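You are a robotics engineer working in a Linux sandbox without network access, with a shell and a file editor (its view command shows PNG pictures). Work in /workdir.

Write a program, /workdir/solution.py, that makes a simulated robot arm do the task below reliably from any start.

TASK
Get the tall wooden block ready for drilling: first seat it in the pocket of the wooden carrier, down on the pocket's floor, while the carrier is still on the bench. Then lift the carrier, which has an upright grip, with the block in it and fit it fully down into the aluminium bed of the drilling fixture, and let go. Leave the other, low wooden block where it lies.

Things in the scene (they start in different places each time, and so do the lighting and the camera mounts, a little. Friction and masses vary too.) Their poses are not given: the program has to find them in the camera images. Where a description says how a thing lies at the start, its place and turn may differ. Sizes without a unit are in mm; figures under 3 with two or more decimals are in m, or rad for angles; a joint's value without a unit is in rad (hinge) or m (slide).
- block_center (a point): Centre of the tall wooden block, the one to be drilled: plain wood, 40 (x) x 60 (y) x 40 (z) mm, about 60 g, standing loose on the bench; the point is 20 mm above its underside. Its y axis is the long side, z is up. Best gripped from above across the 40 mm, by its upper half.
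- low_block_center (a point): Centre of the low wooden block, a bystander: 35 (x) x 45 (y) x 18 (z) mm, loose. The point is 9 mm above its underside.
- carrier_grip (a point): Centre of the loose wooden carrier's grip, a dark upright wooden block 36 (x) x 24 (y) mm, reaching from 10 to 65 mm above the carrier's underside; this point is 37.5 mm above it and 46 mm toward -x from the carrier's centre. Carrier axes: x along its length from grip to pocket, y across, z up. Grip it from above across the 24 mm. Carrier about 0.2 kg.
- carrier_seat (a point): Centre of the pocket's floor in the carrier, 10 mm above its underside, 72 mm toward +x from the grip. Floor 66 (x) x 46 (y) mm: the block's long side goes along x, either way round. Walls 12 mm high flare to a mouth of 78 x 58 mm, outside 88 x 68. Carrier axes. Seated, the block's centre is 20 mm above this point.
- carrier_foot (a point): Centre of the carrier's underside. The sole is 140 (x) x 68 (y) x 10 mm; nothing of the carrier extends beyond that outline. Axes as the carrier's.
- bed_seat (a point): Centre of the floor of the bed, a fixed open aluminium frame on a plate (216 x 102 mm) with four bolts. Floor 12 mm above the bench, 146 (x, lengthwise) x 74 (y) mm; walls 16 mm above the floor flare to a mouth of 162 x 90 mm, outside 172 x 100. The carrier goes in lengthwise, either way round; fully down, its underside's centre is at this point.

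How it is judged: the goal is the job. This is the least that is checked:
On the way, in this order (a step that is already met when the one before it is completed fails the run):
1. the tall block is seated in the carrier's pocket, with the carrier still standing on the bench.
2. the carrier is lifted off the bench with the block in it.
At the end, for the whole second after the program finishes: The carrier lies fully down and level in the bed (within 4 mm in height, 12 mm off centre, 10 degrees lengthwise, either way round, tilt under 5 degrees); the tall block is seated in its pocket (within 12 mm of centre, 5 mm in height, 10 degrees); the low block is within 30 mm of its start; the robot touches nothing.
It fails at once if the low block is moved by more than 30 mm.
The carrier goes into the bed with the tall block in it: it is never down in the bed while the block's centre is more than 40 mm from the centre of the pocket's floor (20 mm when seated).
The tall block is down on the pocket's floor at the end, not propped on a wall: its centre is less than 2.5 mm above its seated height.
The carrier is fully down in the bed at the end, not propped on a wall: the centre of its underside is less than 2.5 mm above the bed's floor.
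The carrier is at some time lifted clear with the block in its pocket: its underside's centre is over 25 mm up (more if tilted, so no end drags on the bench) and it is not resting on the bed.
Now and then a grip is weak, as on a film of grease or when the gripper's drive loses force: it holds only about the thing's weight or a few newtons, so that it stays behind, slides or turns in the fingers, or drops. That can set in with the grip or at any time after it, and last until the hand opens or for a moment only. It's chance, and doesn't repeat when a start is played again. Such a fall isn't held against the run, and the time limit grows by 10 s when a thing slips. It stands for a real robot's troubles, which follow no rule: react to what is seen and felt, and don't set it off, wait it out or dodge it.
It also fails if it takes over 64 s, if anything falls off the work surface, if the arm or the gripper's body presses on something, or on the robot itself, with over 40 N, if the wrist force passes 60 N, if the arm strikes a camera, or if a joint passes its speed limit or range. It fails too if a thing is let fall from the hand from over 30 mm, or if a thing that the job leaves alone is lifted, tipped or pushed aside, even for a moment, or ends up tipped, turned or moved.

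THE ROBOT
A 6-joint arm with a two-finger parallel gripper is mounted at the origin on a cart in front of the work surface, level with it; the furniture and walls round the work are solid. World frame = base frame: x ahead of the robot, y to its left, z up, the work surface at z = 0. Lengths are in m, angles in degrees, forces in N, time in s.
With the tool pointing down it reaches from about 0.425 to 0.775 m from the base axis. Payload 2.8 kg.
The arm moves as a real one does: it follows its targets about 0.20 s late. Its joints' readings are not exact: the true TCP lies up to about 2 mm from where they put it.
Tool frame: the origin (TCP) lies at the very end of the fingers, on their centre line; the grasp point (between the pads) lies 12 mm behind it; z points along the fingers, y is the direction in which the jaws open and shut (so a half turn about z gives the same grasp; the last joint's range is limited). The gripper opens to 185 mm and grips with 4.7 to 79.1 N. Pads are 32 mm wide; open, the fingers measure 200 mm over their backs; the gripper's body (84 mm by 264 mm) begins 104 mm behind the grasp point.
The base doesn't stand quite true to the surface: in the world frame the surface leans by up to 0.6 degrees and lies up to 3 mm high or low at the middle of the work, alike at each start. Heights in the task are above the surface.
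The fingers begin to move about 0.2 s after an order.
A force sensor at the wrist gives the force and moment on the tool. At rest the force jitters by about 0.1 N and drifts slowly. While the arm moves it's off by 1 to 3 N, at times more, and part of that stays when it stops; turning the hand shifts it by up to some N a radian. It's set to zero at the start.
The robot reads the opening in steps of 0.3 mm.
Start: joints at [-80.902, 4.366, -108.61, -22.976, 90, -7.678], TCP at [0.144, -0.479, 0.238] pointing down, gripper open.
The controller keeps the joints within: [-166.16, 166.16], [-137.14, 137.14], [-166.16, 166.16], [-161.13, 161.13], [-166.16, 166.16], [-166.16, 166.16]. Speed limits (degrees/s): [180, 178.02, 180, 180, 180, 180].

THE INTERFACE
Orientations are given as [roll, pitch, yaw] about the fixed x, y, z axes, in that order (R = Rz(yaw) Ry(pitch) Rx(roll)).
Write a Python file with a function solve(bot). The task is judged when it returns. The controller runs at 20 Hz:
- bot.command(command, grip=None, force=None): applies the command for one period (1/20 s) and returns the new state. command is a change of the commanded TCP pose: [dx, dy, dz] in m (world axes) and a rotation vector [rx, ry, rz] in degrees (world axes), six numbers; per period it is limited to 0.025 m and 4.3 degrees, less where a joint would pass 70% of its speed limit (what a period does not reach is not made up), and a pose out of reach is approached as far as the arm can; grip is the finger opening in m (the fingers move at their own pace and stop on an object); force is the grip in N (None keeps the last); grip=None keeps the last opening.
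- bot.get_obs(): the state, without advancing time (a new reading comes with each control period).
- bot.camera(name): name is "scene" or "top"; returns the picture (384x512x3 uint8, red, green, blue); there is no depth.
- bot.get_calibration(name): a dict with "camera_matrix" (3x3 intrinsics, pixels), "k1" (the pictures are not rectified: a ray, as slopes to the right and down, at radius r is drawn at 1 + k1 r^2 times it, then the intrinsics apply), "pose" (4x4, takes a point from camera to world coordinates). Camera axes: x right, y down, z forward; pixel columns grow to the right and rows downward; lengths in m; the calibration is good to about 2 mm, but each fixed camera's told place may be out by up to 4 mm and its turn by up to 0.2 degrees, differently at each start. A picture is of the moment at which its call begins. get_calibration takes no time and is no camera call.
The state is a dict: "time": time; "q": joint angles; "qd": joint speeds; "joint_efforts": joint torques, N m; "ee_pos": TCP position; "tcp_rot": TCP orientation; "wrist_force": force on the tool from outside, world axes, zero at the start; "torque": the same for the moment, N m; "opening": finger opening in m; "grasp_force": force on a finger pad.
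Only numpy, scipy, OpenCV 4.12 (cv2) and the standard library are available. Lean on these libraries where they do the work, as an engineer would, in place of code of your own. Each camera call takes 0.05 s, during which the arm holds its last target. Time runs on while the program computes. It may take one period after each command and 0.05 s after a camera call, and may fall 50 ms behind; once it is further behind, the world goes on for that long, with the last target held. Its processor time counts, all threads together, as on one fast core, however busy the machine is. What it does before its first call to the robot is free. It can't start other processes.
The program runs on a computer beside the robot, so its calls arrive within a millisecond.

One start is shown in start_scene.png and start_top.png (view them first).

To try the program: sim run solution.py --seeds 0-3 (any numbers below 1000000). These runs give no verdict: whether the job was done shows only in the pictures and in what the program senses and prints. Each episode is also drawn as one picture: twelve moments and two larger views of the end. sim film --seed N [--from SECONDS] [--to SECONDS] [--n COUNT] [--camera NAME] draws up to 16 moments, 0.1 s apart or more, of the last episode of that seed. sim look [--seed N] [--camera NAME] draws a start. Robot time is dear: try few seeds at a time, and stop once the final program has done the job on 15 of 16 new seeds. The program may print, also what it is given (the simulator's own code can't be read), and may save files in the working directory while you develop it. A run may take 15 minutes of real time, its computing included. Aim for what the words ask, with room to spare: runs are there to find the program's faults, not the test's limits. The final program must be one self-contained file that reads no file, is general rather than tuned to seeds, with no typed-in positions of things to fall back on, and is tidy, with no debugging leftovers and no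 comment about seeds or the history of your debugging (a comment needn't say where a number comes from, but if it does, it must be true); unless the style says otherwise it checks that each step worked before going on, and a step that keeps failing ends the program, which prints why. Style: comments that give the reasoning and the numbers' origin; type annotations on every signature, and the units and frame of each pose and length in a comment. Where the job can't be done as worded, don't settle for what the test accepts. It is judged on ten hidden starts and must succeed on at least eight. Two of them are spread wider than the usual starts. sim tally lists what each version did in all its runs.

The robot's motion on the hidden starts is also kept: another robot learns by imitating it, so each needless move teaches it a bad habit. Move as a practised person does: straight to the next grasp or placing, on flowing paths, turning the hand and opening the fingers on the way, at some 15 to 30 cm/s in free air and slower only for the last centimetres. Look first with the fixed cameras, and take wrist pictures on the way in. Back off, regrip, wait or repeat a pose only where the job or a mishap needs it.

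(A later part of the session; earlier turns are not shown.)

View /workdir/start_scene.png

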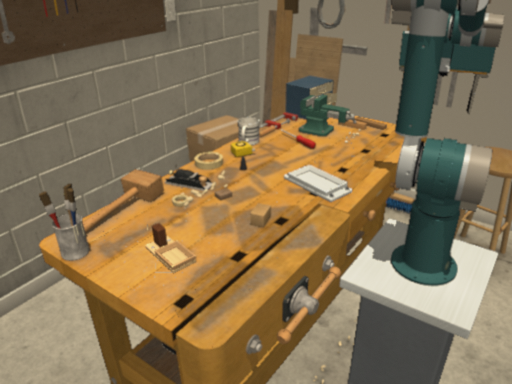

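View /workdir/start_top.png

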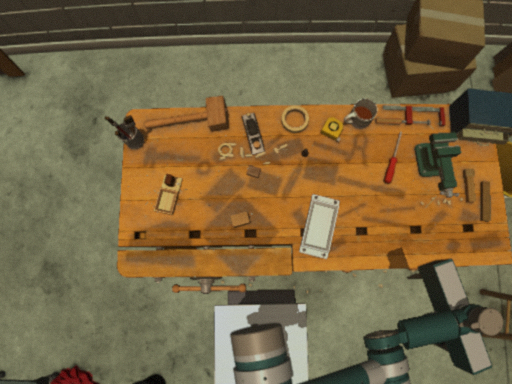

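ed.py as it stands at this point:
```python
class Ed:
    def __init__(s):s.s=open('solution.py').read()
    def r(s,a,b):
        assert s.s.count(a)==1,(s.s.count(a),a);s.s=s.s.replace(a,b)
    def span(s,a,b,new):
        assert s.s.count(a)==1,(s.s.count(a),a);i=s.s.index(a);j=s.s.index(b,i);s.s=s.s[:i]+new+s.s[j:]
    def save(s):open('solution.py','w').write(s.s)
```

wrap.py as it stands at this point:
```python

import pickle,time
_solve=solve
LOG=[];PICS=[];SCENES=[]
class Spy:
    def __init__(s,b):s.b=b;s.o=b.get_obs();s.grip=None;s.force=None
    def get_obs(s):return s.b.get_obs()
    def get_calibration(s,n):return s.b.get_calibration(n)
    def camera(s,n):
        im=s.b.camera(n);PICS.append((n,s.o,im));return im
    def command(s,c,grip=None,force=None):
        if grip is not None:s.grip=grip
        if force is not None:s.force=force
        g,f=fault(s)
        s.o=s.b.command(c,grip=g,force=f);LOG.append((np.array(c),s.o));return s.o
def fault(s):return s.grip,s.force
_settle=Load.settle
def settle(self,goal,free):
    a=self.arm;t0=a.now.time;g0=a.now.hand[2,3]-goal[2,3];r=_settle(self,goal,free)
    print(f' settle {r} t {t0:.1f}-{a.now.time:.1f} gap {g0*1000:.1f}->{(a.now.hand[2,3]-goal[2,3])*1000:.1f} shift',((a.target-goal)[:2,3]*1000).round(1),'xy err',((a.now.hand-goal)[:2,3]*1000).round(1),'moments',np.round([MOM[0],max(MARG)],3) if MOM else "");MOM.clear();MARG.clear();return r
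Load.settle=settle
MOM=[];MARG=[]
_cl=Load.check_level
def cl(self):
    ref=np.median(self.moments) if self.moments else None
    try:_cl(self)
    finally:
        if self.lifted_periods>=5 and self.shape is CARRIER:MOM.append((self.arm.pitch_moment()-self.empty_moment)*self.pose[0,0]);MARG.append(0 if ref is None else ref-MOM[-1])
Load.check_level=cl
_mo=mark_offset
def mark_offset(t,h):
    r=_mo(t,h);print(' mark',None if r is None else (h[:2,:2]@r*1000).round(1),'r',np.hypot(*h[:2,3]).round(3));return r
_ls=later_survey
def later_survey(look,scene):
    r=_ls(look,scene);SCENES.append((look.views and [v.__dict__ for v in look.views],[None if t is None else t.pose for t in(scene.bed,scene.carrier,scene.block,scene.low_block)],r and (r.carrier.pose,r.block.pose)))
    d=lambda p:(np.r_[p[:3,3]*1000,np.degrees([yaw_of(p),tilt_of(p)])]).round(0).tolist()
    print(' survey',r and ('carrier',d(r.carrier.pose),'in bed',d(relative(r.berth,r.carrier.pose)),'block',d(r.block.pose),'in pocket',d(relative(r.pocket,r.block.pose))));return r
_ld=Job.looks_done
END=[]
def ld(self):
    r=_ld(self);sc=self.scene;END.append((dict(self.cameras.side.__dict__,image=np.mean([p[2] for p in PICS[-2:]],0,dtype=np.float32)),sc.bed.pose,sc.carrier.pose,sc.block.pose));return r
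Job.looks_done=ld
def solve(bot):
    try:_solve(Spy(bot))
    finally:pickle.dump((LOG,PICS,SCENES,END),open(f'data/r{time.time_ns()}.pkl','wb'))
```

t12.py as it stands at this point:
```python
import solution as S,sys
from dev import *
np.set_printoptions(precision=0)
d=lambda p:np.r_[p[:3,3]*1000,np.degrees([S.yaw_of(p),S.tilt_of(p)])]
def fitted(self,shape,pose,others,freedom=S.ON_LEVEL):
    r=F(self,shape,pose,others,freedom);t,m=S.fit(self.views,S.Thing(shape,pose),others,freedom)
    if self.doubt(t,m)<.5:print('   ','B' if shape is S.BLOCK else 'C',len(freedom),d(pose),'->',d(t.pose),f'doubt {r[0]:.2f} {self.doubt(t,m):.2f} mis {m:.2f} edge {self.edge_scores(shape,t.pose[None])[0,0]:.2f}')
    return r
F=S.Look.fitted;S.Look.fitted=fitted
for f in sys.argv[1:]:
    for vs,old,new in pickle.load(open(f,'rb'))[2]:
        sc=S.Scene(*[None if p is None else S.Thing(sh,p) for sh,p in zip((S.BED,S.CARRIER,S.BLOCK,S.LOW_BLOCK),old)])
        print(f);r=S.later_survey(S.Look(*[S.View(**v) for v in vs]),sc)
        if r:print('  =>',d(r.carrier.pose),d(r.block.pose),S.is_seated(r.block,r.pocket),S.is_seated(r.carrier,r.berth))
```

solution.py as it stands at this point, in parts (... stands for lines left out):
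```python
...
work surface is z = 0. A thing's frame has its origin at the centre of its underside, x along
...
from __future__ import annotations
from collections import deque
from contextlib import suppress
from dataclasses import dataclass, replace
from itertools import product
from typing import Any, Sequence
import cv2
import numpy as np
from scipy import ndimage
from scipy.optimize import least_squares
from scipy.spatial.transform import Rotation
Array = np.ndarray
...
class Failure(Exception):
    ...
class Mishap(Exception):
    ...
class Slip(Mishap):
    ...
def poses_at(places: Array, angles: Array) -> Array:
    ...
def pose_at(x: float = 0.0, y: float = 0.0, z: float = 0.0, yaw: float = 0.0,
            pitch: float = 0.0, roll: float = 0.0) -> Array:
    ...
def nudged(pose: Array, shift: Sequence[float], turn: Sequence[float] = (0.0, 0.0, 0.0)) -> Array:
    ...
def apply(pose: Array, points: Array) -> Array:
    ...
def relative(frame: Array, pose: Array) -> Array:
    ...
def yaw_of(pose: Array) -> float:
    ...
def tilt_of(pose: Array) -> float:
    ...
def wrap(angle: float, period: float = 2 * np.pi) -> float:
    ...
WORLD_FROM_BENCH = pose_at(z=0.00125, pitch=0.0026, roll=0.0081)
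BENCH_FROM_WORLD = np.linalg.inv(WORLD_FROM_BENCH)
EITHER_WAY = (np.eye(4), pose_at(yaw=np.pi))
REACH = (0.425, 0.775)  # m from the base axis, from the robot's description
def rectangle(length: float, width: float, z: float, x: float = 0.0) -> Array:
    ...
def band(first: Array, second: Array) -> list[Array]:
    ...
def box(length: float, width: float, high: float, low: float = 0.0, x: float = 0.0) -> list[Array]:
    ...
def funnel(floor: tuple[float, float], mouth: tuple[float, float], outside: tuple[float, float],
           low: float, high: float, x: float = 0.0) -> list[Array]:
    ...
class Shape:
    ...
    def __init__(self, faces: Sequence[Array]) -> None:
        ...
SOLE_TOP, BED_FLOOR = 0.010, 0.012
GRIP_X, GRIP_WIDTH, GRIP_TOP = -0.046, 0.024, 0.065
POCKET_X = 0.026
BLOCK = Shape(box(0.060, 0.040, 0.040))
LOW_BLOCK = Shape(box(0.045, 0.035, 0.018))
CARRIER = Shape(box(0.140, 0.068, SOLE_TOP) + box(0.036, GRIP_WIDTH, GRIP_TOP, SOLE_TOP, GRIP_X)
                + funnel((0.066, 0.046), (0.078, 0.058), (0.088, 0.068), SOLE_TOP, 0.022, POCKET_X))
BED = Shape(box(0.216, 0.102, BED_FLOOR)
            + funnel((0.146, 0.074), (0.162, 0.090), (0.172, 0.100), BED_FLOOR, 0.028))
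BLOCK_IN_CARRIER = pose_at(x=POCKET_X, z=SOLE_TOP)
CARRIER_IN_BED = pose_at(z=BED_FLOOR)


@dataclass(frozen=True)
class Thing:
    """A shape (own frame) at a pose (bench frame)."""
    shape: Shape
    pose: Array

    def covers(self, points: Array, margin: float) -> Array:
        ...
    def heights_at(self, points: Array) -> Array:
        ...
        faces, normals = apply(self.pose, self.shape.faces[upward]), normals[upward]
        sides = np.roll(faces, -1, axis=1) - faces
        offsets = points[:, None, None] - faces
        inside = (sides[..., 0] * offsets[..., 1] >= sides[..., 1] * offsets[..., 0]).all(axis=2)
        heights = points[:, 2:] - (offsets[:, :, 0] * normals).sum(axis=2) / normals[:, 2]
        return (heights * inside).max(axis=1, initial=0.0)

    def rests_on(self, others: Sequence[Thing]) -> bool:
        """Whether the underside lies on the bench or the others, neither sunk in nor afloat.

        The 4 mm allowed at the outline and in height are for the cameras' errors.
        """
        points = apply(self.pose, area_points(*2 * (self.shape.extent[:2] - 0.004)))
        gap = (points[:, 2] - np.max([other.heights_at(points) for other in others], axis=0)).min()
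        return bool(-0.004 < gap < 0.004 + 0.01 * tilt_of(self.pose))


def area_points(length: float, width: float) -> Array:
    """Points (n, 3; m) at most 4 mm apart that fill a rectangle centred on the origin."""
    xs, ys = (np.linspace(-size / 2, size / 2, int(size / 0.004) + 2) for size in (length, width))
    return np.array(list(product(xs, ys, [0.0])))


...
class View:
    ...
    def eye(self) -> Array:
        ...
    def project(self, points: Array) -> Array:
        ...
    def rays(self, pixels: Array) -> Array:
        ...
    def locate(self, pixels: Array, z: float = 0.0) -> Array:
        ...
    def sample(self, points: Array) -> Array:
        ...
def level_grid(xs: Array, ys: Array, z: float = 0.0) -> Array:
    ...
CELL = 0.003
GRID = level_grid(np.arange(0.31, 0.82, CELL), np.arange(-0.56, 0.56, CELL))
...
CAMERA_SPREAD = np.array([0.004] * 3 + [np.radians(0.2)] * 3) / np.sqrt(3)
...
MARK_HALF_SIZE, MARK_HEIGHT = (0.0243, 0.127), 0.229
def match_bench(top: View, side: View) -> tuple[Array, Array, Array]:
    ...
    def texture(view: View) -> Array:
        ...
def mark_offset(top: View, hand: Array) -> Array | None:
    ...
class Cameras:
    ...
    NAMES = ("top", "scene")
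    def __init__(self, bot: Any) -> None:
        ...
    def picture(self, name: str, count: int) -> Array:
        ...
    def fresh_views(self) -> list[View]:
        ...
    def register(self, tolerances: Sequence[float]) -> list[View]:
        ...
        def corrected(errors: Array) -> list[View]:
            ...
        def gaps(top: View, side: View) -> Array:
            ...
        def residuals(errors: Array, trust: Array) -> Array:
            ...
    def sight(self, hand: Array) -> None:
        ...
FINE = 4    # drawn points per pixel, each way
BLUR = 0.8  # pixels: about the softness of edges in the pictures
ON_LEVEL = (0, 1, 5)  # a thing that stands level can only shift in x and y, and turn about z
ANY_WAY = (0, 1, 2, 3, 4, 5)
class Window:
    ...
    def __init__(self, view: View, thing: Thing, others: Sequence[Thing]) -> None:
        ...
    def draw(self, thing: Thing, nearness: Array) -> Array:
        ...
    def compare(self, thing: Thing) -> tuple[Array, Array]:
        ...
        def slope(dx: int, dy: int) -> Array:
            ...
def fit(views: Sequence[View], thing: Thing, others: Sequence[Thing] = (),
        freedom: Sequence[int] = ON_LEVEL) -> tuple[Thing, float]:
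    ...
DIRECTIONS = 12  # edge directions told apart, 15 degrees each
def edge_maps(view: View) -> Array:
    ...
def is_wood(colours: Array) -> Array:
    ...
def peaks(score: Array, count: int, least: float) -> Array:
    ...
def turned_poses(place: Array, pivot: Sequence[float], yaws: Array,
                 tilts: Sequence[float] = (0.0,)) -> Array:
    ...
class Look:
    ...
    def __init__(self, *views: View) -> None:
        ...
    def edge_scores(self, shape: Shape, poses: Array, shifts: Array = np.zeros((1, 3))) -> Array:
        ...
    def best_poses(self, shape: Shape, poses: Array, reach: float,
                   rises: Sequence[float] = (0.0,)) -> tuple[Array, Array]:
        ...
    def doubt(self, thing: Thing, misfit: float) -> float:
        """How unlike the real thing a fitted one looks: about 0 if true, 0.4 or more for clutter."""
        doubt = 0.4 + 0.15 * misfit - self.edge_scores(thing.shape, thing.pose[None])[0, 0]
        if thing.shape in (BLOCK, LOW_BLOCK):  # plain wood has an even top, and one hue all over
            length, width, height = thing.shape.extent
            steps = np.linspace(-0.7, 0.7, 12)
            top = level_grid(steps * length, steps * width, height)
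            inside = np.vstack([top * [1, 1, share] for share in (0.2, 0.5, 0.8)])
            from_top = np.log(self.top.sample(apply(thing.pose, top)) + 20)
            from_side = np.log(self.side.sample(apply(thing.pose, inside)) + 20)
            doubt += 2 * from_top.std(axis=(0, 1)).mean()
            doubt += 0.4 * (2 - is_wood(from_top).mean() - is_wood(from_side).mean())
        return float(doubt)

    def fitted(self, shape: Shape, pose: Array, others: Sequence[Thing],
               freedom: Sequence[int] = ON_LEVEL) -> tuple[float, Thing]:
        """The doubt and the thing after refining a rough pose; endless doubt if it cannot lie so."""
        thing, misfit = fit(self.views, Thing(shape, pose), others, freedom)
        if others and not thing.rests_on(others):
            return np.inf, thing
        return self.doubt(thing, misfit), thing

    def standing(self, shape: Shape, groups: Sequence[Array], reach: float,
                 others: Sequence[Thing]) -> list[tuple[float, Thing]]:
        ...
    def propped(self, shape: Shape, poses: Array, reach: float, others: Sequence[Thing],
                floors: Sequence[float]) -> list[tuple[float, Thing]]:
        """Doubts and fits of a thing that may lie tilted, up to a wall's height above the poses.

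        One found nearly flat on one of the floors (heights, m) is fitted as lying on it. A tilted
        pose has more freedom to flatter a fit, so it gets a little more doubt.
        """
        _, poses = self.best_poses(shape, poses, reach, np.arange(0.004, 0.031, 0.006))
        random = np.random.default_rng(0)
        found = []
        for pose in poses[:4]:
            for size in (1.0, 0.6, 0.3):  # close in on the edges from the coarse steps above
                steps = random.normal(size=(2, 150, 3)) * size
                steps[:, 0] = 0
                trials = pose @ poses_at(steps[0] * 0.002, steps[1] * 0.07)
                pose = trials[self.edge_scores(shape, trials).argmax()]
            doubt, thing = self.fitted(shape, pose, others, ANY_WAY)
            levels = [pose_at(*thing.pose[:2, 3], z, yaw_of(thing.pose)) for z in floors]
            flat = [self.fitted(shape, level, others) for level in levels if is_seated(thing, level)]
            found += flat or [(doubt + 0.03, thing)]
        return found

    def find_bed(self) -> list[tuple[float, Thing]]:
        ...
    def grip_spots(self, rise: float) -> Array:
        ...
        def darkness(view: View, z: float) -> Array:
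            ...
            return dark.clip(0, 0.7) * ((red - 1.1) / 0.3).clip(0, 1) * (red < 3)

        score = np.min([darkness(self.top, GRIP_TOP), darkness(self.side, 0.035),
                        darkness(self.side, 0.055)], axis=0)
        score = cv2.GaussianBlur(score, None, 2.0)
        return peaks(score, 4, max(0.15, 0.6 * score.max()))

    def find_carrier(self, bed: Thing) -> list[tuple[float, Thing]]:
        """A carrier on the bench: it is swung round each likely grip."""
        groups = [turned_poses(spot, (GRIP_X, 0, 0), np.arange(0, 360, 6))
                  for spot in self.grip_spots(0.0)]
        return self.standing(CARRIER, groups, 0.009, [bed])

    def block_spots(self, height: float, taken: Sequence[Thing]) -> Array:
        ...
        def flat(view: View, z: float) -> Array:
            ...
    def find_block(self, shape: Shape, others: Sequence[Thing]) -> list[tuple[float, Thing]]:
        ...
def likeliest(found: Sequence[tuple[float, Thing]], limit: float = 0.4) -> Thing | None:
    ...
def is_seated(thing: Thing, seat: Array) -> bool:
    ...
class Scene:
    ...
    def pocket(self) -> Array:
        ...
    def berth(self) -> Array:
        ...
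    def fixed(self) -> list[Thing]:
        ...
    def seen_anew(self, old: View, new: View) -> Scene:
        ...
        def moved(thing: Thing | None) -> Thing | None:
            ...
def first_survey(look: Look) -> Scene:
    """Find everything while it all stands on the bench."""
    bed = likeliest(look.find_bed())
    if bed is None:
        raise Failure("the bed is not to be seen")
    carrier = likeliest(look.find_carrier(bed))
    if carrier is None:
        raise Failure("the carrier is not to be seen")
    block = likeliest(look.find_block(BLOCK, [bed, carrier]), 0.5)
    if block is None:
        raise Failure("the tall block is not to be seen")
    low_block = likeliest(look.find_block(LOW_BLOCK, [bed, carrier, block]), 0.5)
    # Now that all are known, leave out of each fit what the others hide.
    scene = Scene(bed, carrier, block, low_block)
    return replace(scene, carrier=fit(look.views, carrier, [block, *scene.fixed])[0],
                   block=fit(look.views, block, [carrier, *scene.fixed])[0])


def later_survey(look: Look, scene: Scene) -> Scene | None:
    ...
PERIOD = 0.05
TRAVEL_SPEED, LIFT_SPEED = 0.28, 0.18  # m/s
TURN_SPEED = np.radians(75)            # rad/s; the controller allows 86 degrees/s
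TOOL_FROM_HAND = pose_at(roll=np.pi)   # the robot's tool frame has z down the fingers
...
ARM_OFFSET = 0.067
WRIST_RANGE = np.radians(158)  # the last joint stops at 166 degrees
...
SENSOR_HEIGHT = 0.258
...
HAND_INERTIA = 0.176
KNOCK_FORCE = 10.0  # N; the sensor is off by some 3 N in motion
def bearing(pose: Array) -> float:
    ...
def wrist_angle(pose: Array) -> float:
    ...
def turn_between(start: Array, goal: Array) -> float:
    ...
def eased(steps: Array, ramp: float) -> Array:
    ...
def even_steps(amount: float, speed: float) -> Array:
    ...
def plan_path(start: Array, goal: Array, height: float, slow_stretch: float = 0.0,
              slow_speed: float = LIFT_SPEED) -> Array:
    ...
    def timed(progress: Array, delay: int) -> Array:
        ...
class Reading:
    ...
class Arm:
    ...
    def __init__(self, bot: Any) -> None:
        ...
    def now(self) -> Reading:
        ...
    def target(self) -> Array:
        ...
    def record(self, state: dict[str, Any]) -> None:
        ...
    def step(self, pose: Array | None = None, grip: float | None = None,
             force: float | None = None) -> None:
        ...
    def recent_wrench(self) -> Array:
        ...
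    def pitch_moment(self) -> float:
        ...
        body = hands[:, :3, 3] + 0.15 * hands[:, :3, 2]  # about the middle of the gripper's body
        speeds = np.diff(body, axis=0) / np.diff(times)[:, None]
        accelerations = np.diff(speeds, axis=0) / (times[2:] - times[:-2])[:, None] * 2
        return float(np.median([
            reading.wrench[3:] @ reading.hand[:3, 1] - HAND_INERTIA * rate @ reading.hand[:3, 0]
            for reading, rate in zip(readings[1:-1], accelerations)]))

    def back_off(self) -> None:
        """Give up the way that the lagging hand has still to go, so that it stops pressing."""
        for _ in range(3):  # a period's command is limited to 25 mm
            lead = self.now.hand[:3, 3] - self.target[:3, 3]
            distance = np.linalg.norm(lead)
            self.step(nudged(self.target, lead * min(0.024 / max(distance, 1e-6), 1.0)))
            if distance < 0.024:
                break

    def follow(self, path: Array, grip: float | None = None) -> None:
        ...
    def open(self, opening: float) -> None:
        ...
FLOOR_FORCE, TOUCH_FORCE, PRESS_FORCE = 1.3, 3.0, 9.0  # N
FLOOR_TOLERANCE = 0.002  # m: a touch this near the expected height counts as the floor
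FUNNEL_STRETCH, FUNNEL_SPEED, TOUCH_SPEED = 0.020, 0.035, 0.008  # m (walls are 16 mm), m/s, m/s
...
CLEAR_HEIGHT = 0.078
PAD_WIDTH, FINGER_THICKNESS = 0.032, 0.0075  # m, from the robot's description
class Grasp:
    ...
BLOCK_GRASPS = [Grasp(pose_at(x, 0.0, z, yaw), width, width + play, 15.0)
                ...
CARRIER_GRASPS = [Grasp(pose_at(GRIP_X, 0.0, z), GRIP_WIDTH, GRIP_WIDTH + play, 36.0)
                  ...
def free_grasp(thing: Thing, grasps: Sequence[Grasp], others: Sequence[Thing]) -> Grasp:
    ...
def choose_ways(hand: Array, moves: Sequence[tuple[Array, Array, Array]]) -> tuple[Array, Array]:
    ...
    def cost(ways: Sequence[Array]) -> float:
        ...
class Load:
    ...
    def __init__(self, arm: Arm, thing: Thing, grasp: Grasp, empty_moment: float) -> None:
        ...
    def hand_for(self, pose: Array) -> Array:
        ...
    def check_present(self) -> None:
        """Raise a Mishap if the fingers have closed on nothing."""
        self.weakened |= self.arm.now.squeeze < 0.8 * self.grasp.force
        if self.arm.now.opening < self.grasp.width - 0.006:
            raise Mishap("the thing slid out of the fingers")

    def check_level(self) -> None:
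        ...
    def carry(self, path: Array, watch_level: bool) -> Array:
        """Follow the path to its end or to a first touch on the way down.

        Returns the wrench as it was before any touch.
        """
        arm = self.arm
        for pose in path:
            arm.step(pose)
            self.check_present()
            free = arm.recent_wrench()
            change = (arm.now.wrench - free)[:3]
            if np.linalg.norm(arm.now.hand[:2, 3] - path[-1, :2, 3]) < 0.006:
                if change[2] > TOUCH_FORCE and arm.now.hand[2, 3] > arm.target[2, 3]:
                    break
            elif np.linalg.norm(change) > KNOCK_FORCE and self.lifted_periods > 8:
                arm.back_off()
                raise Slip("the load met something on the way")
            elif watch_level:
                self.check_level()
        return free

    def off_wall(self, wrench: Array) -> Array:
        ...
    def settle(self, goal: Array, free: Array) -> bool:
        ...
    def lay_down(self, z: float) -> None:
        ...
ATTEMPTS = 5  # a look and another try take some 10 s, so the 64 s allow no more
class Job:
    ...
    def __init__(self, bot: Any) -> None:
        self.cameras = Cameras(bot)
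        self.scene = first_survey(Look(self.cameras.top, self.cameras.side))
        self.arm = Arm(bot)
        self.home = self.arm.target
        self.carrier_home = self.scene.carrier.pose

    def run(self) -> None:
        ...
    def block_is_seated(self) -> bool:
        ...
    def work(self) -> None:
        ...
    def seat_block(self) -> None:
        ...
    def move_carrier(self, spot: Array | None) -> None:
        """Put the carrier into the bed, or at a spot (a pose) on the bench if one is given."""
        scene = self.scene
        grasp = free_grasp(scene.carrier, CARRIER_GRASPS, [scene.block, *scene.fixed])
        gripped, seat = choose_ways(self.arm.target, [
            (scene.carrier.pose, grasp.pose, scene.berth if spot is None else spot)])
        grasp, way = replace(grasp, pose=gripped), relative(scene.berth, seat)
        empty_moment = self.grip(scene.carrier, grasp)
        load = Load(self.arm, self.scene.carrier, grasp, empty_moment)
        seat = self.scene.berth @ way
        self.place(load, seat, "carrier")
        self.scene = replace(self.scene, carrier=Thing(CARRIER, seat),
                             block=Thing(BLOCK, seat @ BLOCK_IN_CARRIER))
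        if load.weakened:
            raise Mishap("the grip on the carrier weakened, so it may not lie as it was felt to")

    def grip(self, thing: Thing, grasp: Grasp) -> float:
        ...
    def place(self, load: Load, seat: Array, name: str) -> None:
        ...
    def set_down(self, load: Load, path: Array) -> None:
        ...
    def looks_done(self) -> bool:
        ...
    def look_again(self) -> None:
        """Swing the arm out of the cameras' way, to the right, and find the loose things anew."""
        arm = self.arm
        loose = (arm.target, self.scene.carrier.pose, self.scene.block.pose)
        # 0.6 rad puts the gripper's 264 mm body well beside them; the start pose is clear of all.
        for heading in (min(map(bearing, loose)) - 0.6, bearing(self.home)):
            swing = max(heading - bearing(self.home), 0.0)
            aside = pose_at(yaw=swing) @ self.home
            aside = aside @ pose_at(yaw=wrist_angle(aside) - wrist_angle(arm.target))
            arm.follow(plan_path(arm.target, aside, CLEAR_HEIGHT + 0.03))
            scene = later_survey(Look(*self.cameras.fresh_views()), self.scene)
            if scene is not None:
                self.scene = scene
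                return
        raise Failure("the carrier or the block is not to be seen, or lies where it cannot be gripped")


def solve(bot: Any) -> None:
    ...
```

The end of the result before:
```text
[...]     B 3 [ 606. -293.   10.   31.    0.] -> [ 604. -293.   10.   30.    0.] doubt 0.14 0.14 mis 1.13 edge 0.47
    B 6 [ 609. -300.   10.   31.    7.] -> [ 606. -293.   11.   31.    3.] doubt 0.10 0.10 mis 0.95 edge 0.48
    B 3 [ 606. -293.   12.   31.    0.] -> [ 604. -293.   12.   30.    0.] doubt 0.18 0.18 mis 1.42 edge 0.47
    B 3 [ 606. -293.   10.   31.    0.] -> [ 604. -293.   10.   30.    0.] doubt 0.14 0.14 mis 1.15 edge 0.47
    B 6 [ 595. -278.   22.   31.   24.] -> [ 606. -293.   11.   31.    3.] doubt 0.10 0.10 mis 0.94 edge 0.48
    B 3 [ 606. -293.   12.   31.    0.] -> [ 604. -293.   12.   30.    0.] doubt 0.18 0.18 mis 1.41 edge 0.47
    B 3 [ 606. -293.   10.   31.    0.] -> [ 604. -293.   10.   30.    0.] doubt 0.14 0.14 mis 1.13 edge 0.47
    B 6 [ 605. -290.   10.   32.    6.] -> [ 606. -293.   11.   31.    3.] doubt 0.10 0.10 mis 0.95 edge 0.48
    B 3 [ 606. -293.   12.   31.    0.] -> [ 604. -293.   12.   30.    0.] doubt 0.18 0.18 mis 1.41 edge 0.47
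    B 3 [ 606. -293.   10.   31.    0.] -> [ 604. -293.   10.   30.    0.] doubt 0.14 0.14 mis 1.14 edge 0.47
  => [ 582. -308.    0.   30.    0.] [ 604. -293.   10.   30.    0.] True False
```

```bash
cd /workdir; python3 - <<'E'
from ed import Ed
e=Ed()
e.span("    def rests_on(","def area_points",'''    def gap_to(self, others: Sequence[Thing]) -> float:
        """The least height (m) of the underside over the bench and the others; negative if sunk in.

        Its outer 4 mm are left out, where a small error of place would meet a steep wall.
        """
        points = apply(self.pose, area_points(*2 * (self.shape.extent[:2] - 0.004)))
        below = np.max([np.zeros(len(points))] + [other.heights_at(points) for other in others], axis=0)
        return float((points[:, 2] - below).min())


''')
e.r('''; endless doubt if it cannot lie so."""
        thing, misfit = fit(self.views, Thing(shape, pose), others, freedom)
        if others and not thing.rests_on(others):
            return np.inf, thing
        return self.doubt(thing, misfit), thing
''','''."""
        thing, misfit = fit(self.views, Thing(shape, pose), others, freedom)
        # Things neither float nor sink in: beyond a fit's error of 3 mm, each mm adds 0.04.
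        return self.doubt(thing, misfit) + 40 * max(abs(thing.gap_to(others)) - 0.003, 0.0), thing
''')
e.r('''        return float(doubt)
''','''        elif thing.shape is not BED:  # a carrier's grip is far darker than the bench
            middle = level_grid(GRIP_X + 0.008 * steps, 0.008 * steps, GRIP_TOP - 0.008)
            for view in self.views:
                green = view.sample(apply(thing.pose, middle))[..., 1]
                doubt += 0.3 * (green > 0.7 * np.median(view.sample(GRID[::8, ::8])[..., 1])).mean()
        return float(doubt)
''')
e.r('''            length, width, height = thing.shape.extent
            steps = np.linspace(-0.7, 0.7, 12)
''','''            length, width, height = thing.shape.extent
''')
e.r("        if thing.shape in (BLOCK, LOW_BLOCK):","        steps = np.linspace(-0.7, 0.7, 12)\n        if thing.shape in (BLOCK, LOW_BLOCK):")
e.r("CARRIER_IN_BED = pose_at(z=BED_FLOOR)\n","CARRIER_IN_BED = pose_at(z=BED_FLOOR)\nLOADED_CARRIER = Shape([*CARRIER.faces, *apply(BLOCK_IN_CARRIER, BLOCK.faces)])\n")
e.r('''    def find_carrier(self, bed: Thing) ->''','''    def find_carrier(self, shape: Shape, bed: Thing) ->''')
e.r("self.standing(CARRIER, groups, 0.009, [bed])","self.standing(shape, groups, 0.009, [bed])")
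e.r("likeliest(look.find_carrier(bed))","likeliest(look.find_carrier(CARRIER, bed))")
e.r("doubt + 0.03","doubt + 0.06")
e.span("def later_survey(","# ------",'''PROPPED_TILTS = (-20, -10, 0, 10, 20)  # degrees: an edge on a wall's rim gives 7 to 18
PLAIN_TO_SEE = 0.08  # a doubt under which a level pose is taken without trying tilted ones


def refind_carrier(look: Look, scene: Scene) -> Thing | None:
    """Find the carrier after a mishap, when it may lie in the bed or on a wall of it."""
    shape = LOADED_CARRIER if is_seated(scene.block, scene.pocket) else CARRIER
    found = look.find_carrier(shape, scene.bed)
    found += look.standing(shape, [scene.berth @ np.array(EITHER_WAY)], 0.003, scene.fixed)
    if likeliest(found, PLAIN_TO_SEE) is None:
        for spot in look.grip_spots(0.015)[:2]:
            if any(thing.covers(spot, 0.12) for thing in scene.fixed):  # the sole reaches 116 mm
                poses = turned_poses(spot + [0, 0, 0.05], (GRIP_X, 0, 0.05), np.arange(0, 360, 10),
                                     PROPPED_TILTS)
                found += look.propped(shape, poses, 0.003, scene.fixed, (0.0, BED_FLOOR))
    carrier = likeliest(found)
    return None if carrier is None else Thing(CARRIER, carrier.pose)


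def refind_block(look: Look, scene: Scene) -> Thing | None:
    """Find the block after a mishap, when it may lie in the pocket or on another thing."""
    others = [scene.carrier, *scene.fixed]
    found = look.find_block(BLOCK, others) + [look.fitted(BLOCK, scene.pocket, others)]
    if likeliest(found, PLAIN_TO_SEE) is None:
        spots = [spot for spot in look.block_spots(0.055, [])  # its top, when about half a wall up
                 if any(thing.covers(spot, 0.03) for thing in others)]
        for spot in [scene.pocket[:3, 3] * [1, 1, 0], *spots[:3]]:
            poses = turned_poses(spot + [0, 0, 0.02], (0, 0, 0.02), np.arange(0, 180, 15),
                                 PROPPED_TILTS)
            found += look.propped(BLOCK, poses, 0.015, others, (0.0, BED_FLOOR, scene.pocket[2, 3]))
    return likeliest(found, 0.35)


def later_survey(look: Look, scene: Scene, with_carrier: bool) -> Scene | None:
    """The scene after a mishap, with the carrier sought too or not; None if a thing is not seen."""
    carrier = refind_carrier(look, scene) if with_carrier else scene.carrier
    block = None if carrier is None else refind_block(look, replace(scene, carrier=carrier))
    if block is None:
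        return None
    if with_carrier:
        freedom = ON_LEVEL if tilt_of(carrier.pose) < 1e-6 else ANY_WAY
        carrier = fit(look.views, carrier, [block, *scene.fixed], freedom)[0]
    return replace(scene, carrier=carrier, block=block)


''')
e.r("for pose in poses[:4]:","for pose in poses[:3]:")
e.span("    def back_off(","    def open(",'''    def back_off(self, rise: float = 0.0) -> None:
        """Give up the way that the lagging hand has still to go, and rise (m) from there."""
        goal = self.now.hand[:3, 3] + [0, 0, rise]
        while (distance := np.linalg.norm(goal - self.target[:3, 3])) > 1e-6:
            share = min(0.015 / distance, 1.0)  # 0.3 m/s, well within the joints' speed limits
            self.step(nudged(self.target, (goal - self.target[:3, 3]) * share))

    def feels_knock(self) -> bool:
        """Whether the force has jumped, other than by lifting off something that was pressed."""
        rising = self.target[2, 3] > self.now.hand[2, 3] + 0.003
        change = (self.now.wrench - self.recent_wrench())[:3]
        return bool(not rising and np.linalg.norm(change) > KNOCK_FORCE)

    def follow(self, path: Array, opening: float | None = None) -> None:
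        """Move the empty hand along a path, stopping if it meets something.

        The fingers take the opening (m) on the way, once they are up and clear of things.
        """
        for pose in path:
            self.step(pose, opening if pose[2, 3] > path[:, 2, 3].max() - 0.01 else None)
            if self.feels_knock():
                self.back_off(0.01)
                raise Mishap("the hand met something")

''')
e.r('''        if self.arm.now.opening < self.grasp.width - 0.006:
''','''        if self.arm.now.opening < self.grasp.width - 0.004:
            self.arm.back_off(0.015)  # or the hand would go on down onto what it has dropped
''')
e.r('''            change = (arm.now.wrench - free)[:3]
''','')
e.r("if change[2] > TOUCH_FORCE and","if (arm.now.wrench - free)[2] > TOUCH_FORCE and")
e.r("elif np.linalg.norm(change) > KNOCK_FORCE and self.lifted_periods > 8:","elif arm.feels_knock():")
e.r("        self.carrier_home = self.scene.carrier.pose\n","        self.carrier_home = self.scene.carrier.pose\n        self.carrier_in_doubt = False  # whether it may have moved since it was last seen\n")
e.r('''        empty_moment = self.grip(scene.carrier, grasp)
''','''        self.carrier_in_doubt = True
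        empty_moment = self.grip(scene.carrier, grasp)
''')
e.span("        loose = (arm.target","        raise Failure(\"the carrier or the block",'''        self.carrier_in_doubt |= bool(self.scene.carrier.covers(arm.now.hand[:3, 3], 0.06))
        # What was lost lies under the hand. A swing of 0.5 rad takes the gripper's 264 mm body
        # off a block, and 0.7 rad off the longer carrier; the start pose is clear of everything.
        near = bearing(arm.now.hand) - (0.7 if self.carrier_in_doubt else 0.5)
        for heading, height in ((near, 0.14), (bearing(self.home), self.home[2, 3])):
            aside = pose_at(yaw=max(heading - bearing(self.home), 0.0)) @ self.home
            aside = aside @ pose_at(yaw=wrist_angle(aside) - wrist_angle(arm.target))
            aside[2, 3] = height
            arm.follow(plan_path(arm.target, aside, max(CLEAR_HEIGHT + 0.03, arm.target[2, 3])))
            scene = later_survey(Look(*self.cameras.fresh_views()), self.scene, self.carrier_in_doubt)
            if scene is not None:
                self.scene, self.carrier_in_doubt = scene, False
                return
            self.carrier_in_doubt = True
''')
e.save()
E
sed -i 's/def later_survey(look,scene)/def later_survey(look,scene,wc)/; s/_ls(look,scene)/_ls(look,scene,wc)/' wrap.py
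sed -i 's/for v in vs\]),sc)/for v in vs]),sc,True)/; s/self.doubt(t,m)<.5/r[0]<.4/' t12.py
python3 t12.py keep/a1[06789].pkl keep/a21.pkl | awk '!s[substr($0,1,8) substr($0,index($0,"->"),34)]++ || /=>|keep/'
```

```text
keep/a10.pkl
    C 3 [ 584. -309.    0.   30.    0.] -> [ 583. -309.    0.   31.    0.] doubt 0.20 0.20 mis 1.61 edge 0.44
    B 3 [ 605. -296.   10.   31.    0.] -> [ 604. -293.   10.   30.    0.] doubt 0.13 0.13 mis 1.13 edge 0.47
    B 6 [ 606. -292.   11.   31.    1.] -> [ 606. -293.   11.   31.    3.] doubt 0.10 0.10 mis 0.96 edge 0.49
    B 3 [ 606. -293.   12.   31.    0.] -> [ 604. -293.   12.   30.    0.] doubt 0.18 0.18 mis 1.41 edge 0.47
    B 6 [ 605. -294.   11.   31.    2.] -> [ 606. -293.   11.   31.    4.] doubt 0.10 0.10 mis 0.95 edge 0.48
  => [ 582. -308.    0.   30.    0.] [ 604. -293.   10.   30.    0.] True False
keep/a16.pkl
    C 3 [558. 235.   0. 180.   0.] -> [559. 237.   0. 177.   0.] doubt -0.03 -0.03 mis 0.58 edge 0.52
    B 3 [547.  94.   0.  24.   0.] -> [547.  94.   0.  26.   0.] doubt -0.01 -0.01 mis 0.50 edge 0.54
  => [559. 237.   0. 177.   0.] [547.  94.   0.  26.   0.] False False
keep/a16.pkl
    C 3 [558. 235.   0. 180.   0.] -> [560. 237.   0. 177.   0.] doubt -0.03 -0.03 mis 0.58 edge 0.52
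    B 3 [544.  97.   0.  24.   0.] -> [543.  96.   0.  25.   0.] doubt -0.03 -0.03 mis 0.56 edge 0.56
  => [560. 237.   0. 177.   0.] [543.  96.   0.  25.   0.] False False
keep/a16.pkl
    C 3 [561. 235.   0. 180.   0.] -> [560. 238.   0. 176.   0.] doubt -0.01 -0.01 mis 0.59 edge 0.50
    B 3 [529. 157.   0.  12.   0.] -> [530. 155.   0.  11.   0.] doubt -0.05 -0.05 mis 0.52 edge 0.57
  => [560. 238.   0. 176.   0.] [530. 155.   0.  11.   0.] False False
keep/a17.pkl
    C 3 [ 575. -363.    0.   30.    0.] -> [ 577. -364.    0.   33.    0.] doubt 0.17 0.17 mis 1.43 edge 0.45
    B 3 [376. 385.   0.  96.   0.] -> [378. 385.   0.  90.   0.] doubt 0.38 0.38 mis 1.24 edge 0.36
    B 3 [ 598. -350.   10.   33.    0.] -> [ 596. -356.   10.   32.    0.] doubt 0.07 0.07 mis 0.87 edge 0.50
  => [ 576. -364.    0.   33.    0.] [ 596. -356.   10.   32.    0.] True False
keep/a18.pkl
    C 3 [ 651.  163.    0. -144.    0.] -> [ 650.  164.    0. -148.    0.] doubt 0.04 0.04 mis 0.79 edge 0.48
    B 3 [430. 127.   0.  96.   0.] -> [429. 126.   0.  98.   0.] doubt -0.00 -0.00 mis 0.63 edge 0.55
  => [ 650.  165.    0. -148.    0.] [429. 126.   0.  98.   0.] False False
keep/a18.pkl
    C 3 [ 596. -268.   12. -176.    0.] -> [ 593. -265.   12. -178.    0.] doubt 0.08 0.08 mis 0.95 edge 0.47
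    B 3 [ 567. -266.   22. -178.    0.] -> [ 568. -266.   22. -176.    0.] doubt 0.17 0.17 mis 1.28 edge 0.46
    B 6 [ 574. -278.   18.    4.   12.] -> [ 569. -268.   23.    4.    4.] doubt 0.19 0.19 mis 1.26 edge 0.44
    B 3 [ 569. -268.   22.    4.    0.] -> [ 568. -266.   22.    5.    0.] doubt 0.18 0.18 mis 1.30 edge 0.46
    B 6 [ 568. -273.   17.   -2.    6.] -> [ 569. -268.   22.    4.    4.] doubt 0.19 0.19 mis 1.26 edge 0.44
    B 3 [ 569. -268.   22.    4.    0.] -> [ 568. -266.   22.    4.    0.] doubt 0.17 0.17 mis 1.28 edge 0.46
  => [ 593. -265.   12. -177.    0.] [ 568. -266.   22.    4.    0.] True True
keep/a19.pkl
    C 3 [ 464.   36.    0. -120.    0.] -> [ 463.   37.    0. -119.    0.] doubt 0.05 0.05 mis 0.76 edge 0.46
    B 3 [ 450.   15.   10. -119.    0.] -> [ 449.   15.   10. -131.    0.] doubt 0.27 0.27 mis 1.57 edge 0.42
    B 6 [456.  18.  18.  54.  12.] -> [459.   5.  14.  52.  18.] doubt 0.08 0.06 mis 0.68 edge 0.49
  => [ 463.   38.    0. -118.    0.] [459.   5.  14.  52.  18.] False False
keep/a19.pkl
    C 3 [ 461.   36.    0. -120.    0.] -> [ 462.   39.    0. -118.    0.] doubt 0.24 0.24 mis 1.90 edge 0.45
    B 6 [453.  23.  17.  56.  12.] -> [456.   9.  15.  50.  19.] doubt 0.10 0.10 mis 0.91 edge 0.48
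    B 6 [462.  18.  17.  60.  23.] -> [456.   8.  15.  50.  19.] doubt 0.10 0.10 mis 0.94 edge 0.48
  => [ 463.   38.    0. -118.    0.] [456.   9.  15.  50.  19.] False False
keep/a21.pkl
    C 3 [455. 403.  12. 162.   0.] -> [456. 402.  12. 163.   0.] doubt -0.01 -0.01 mis 0.67 edge 0.51
    B 3 [431. 410.  22. 163.   0.] -> [432. 409.  22. 162.   0.] doubt -0.08 -0.08 mis 0.68 edge 0.61
  => [456. 402.  12. 163.   0.] [432. 409.  22. 162.   0.] True True
```

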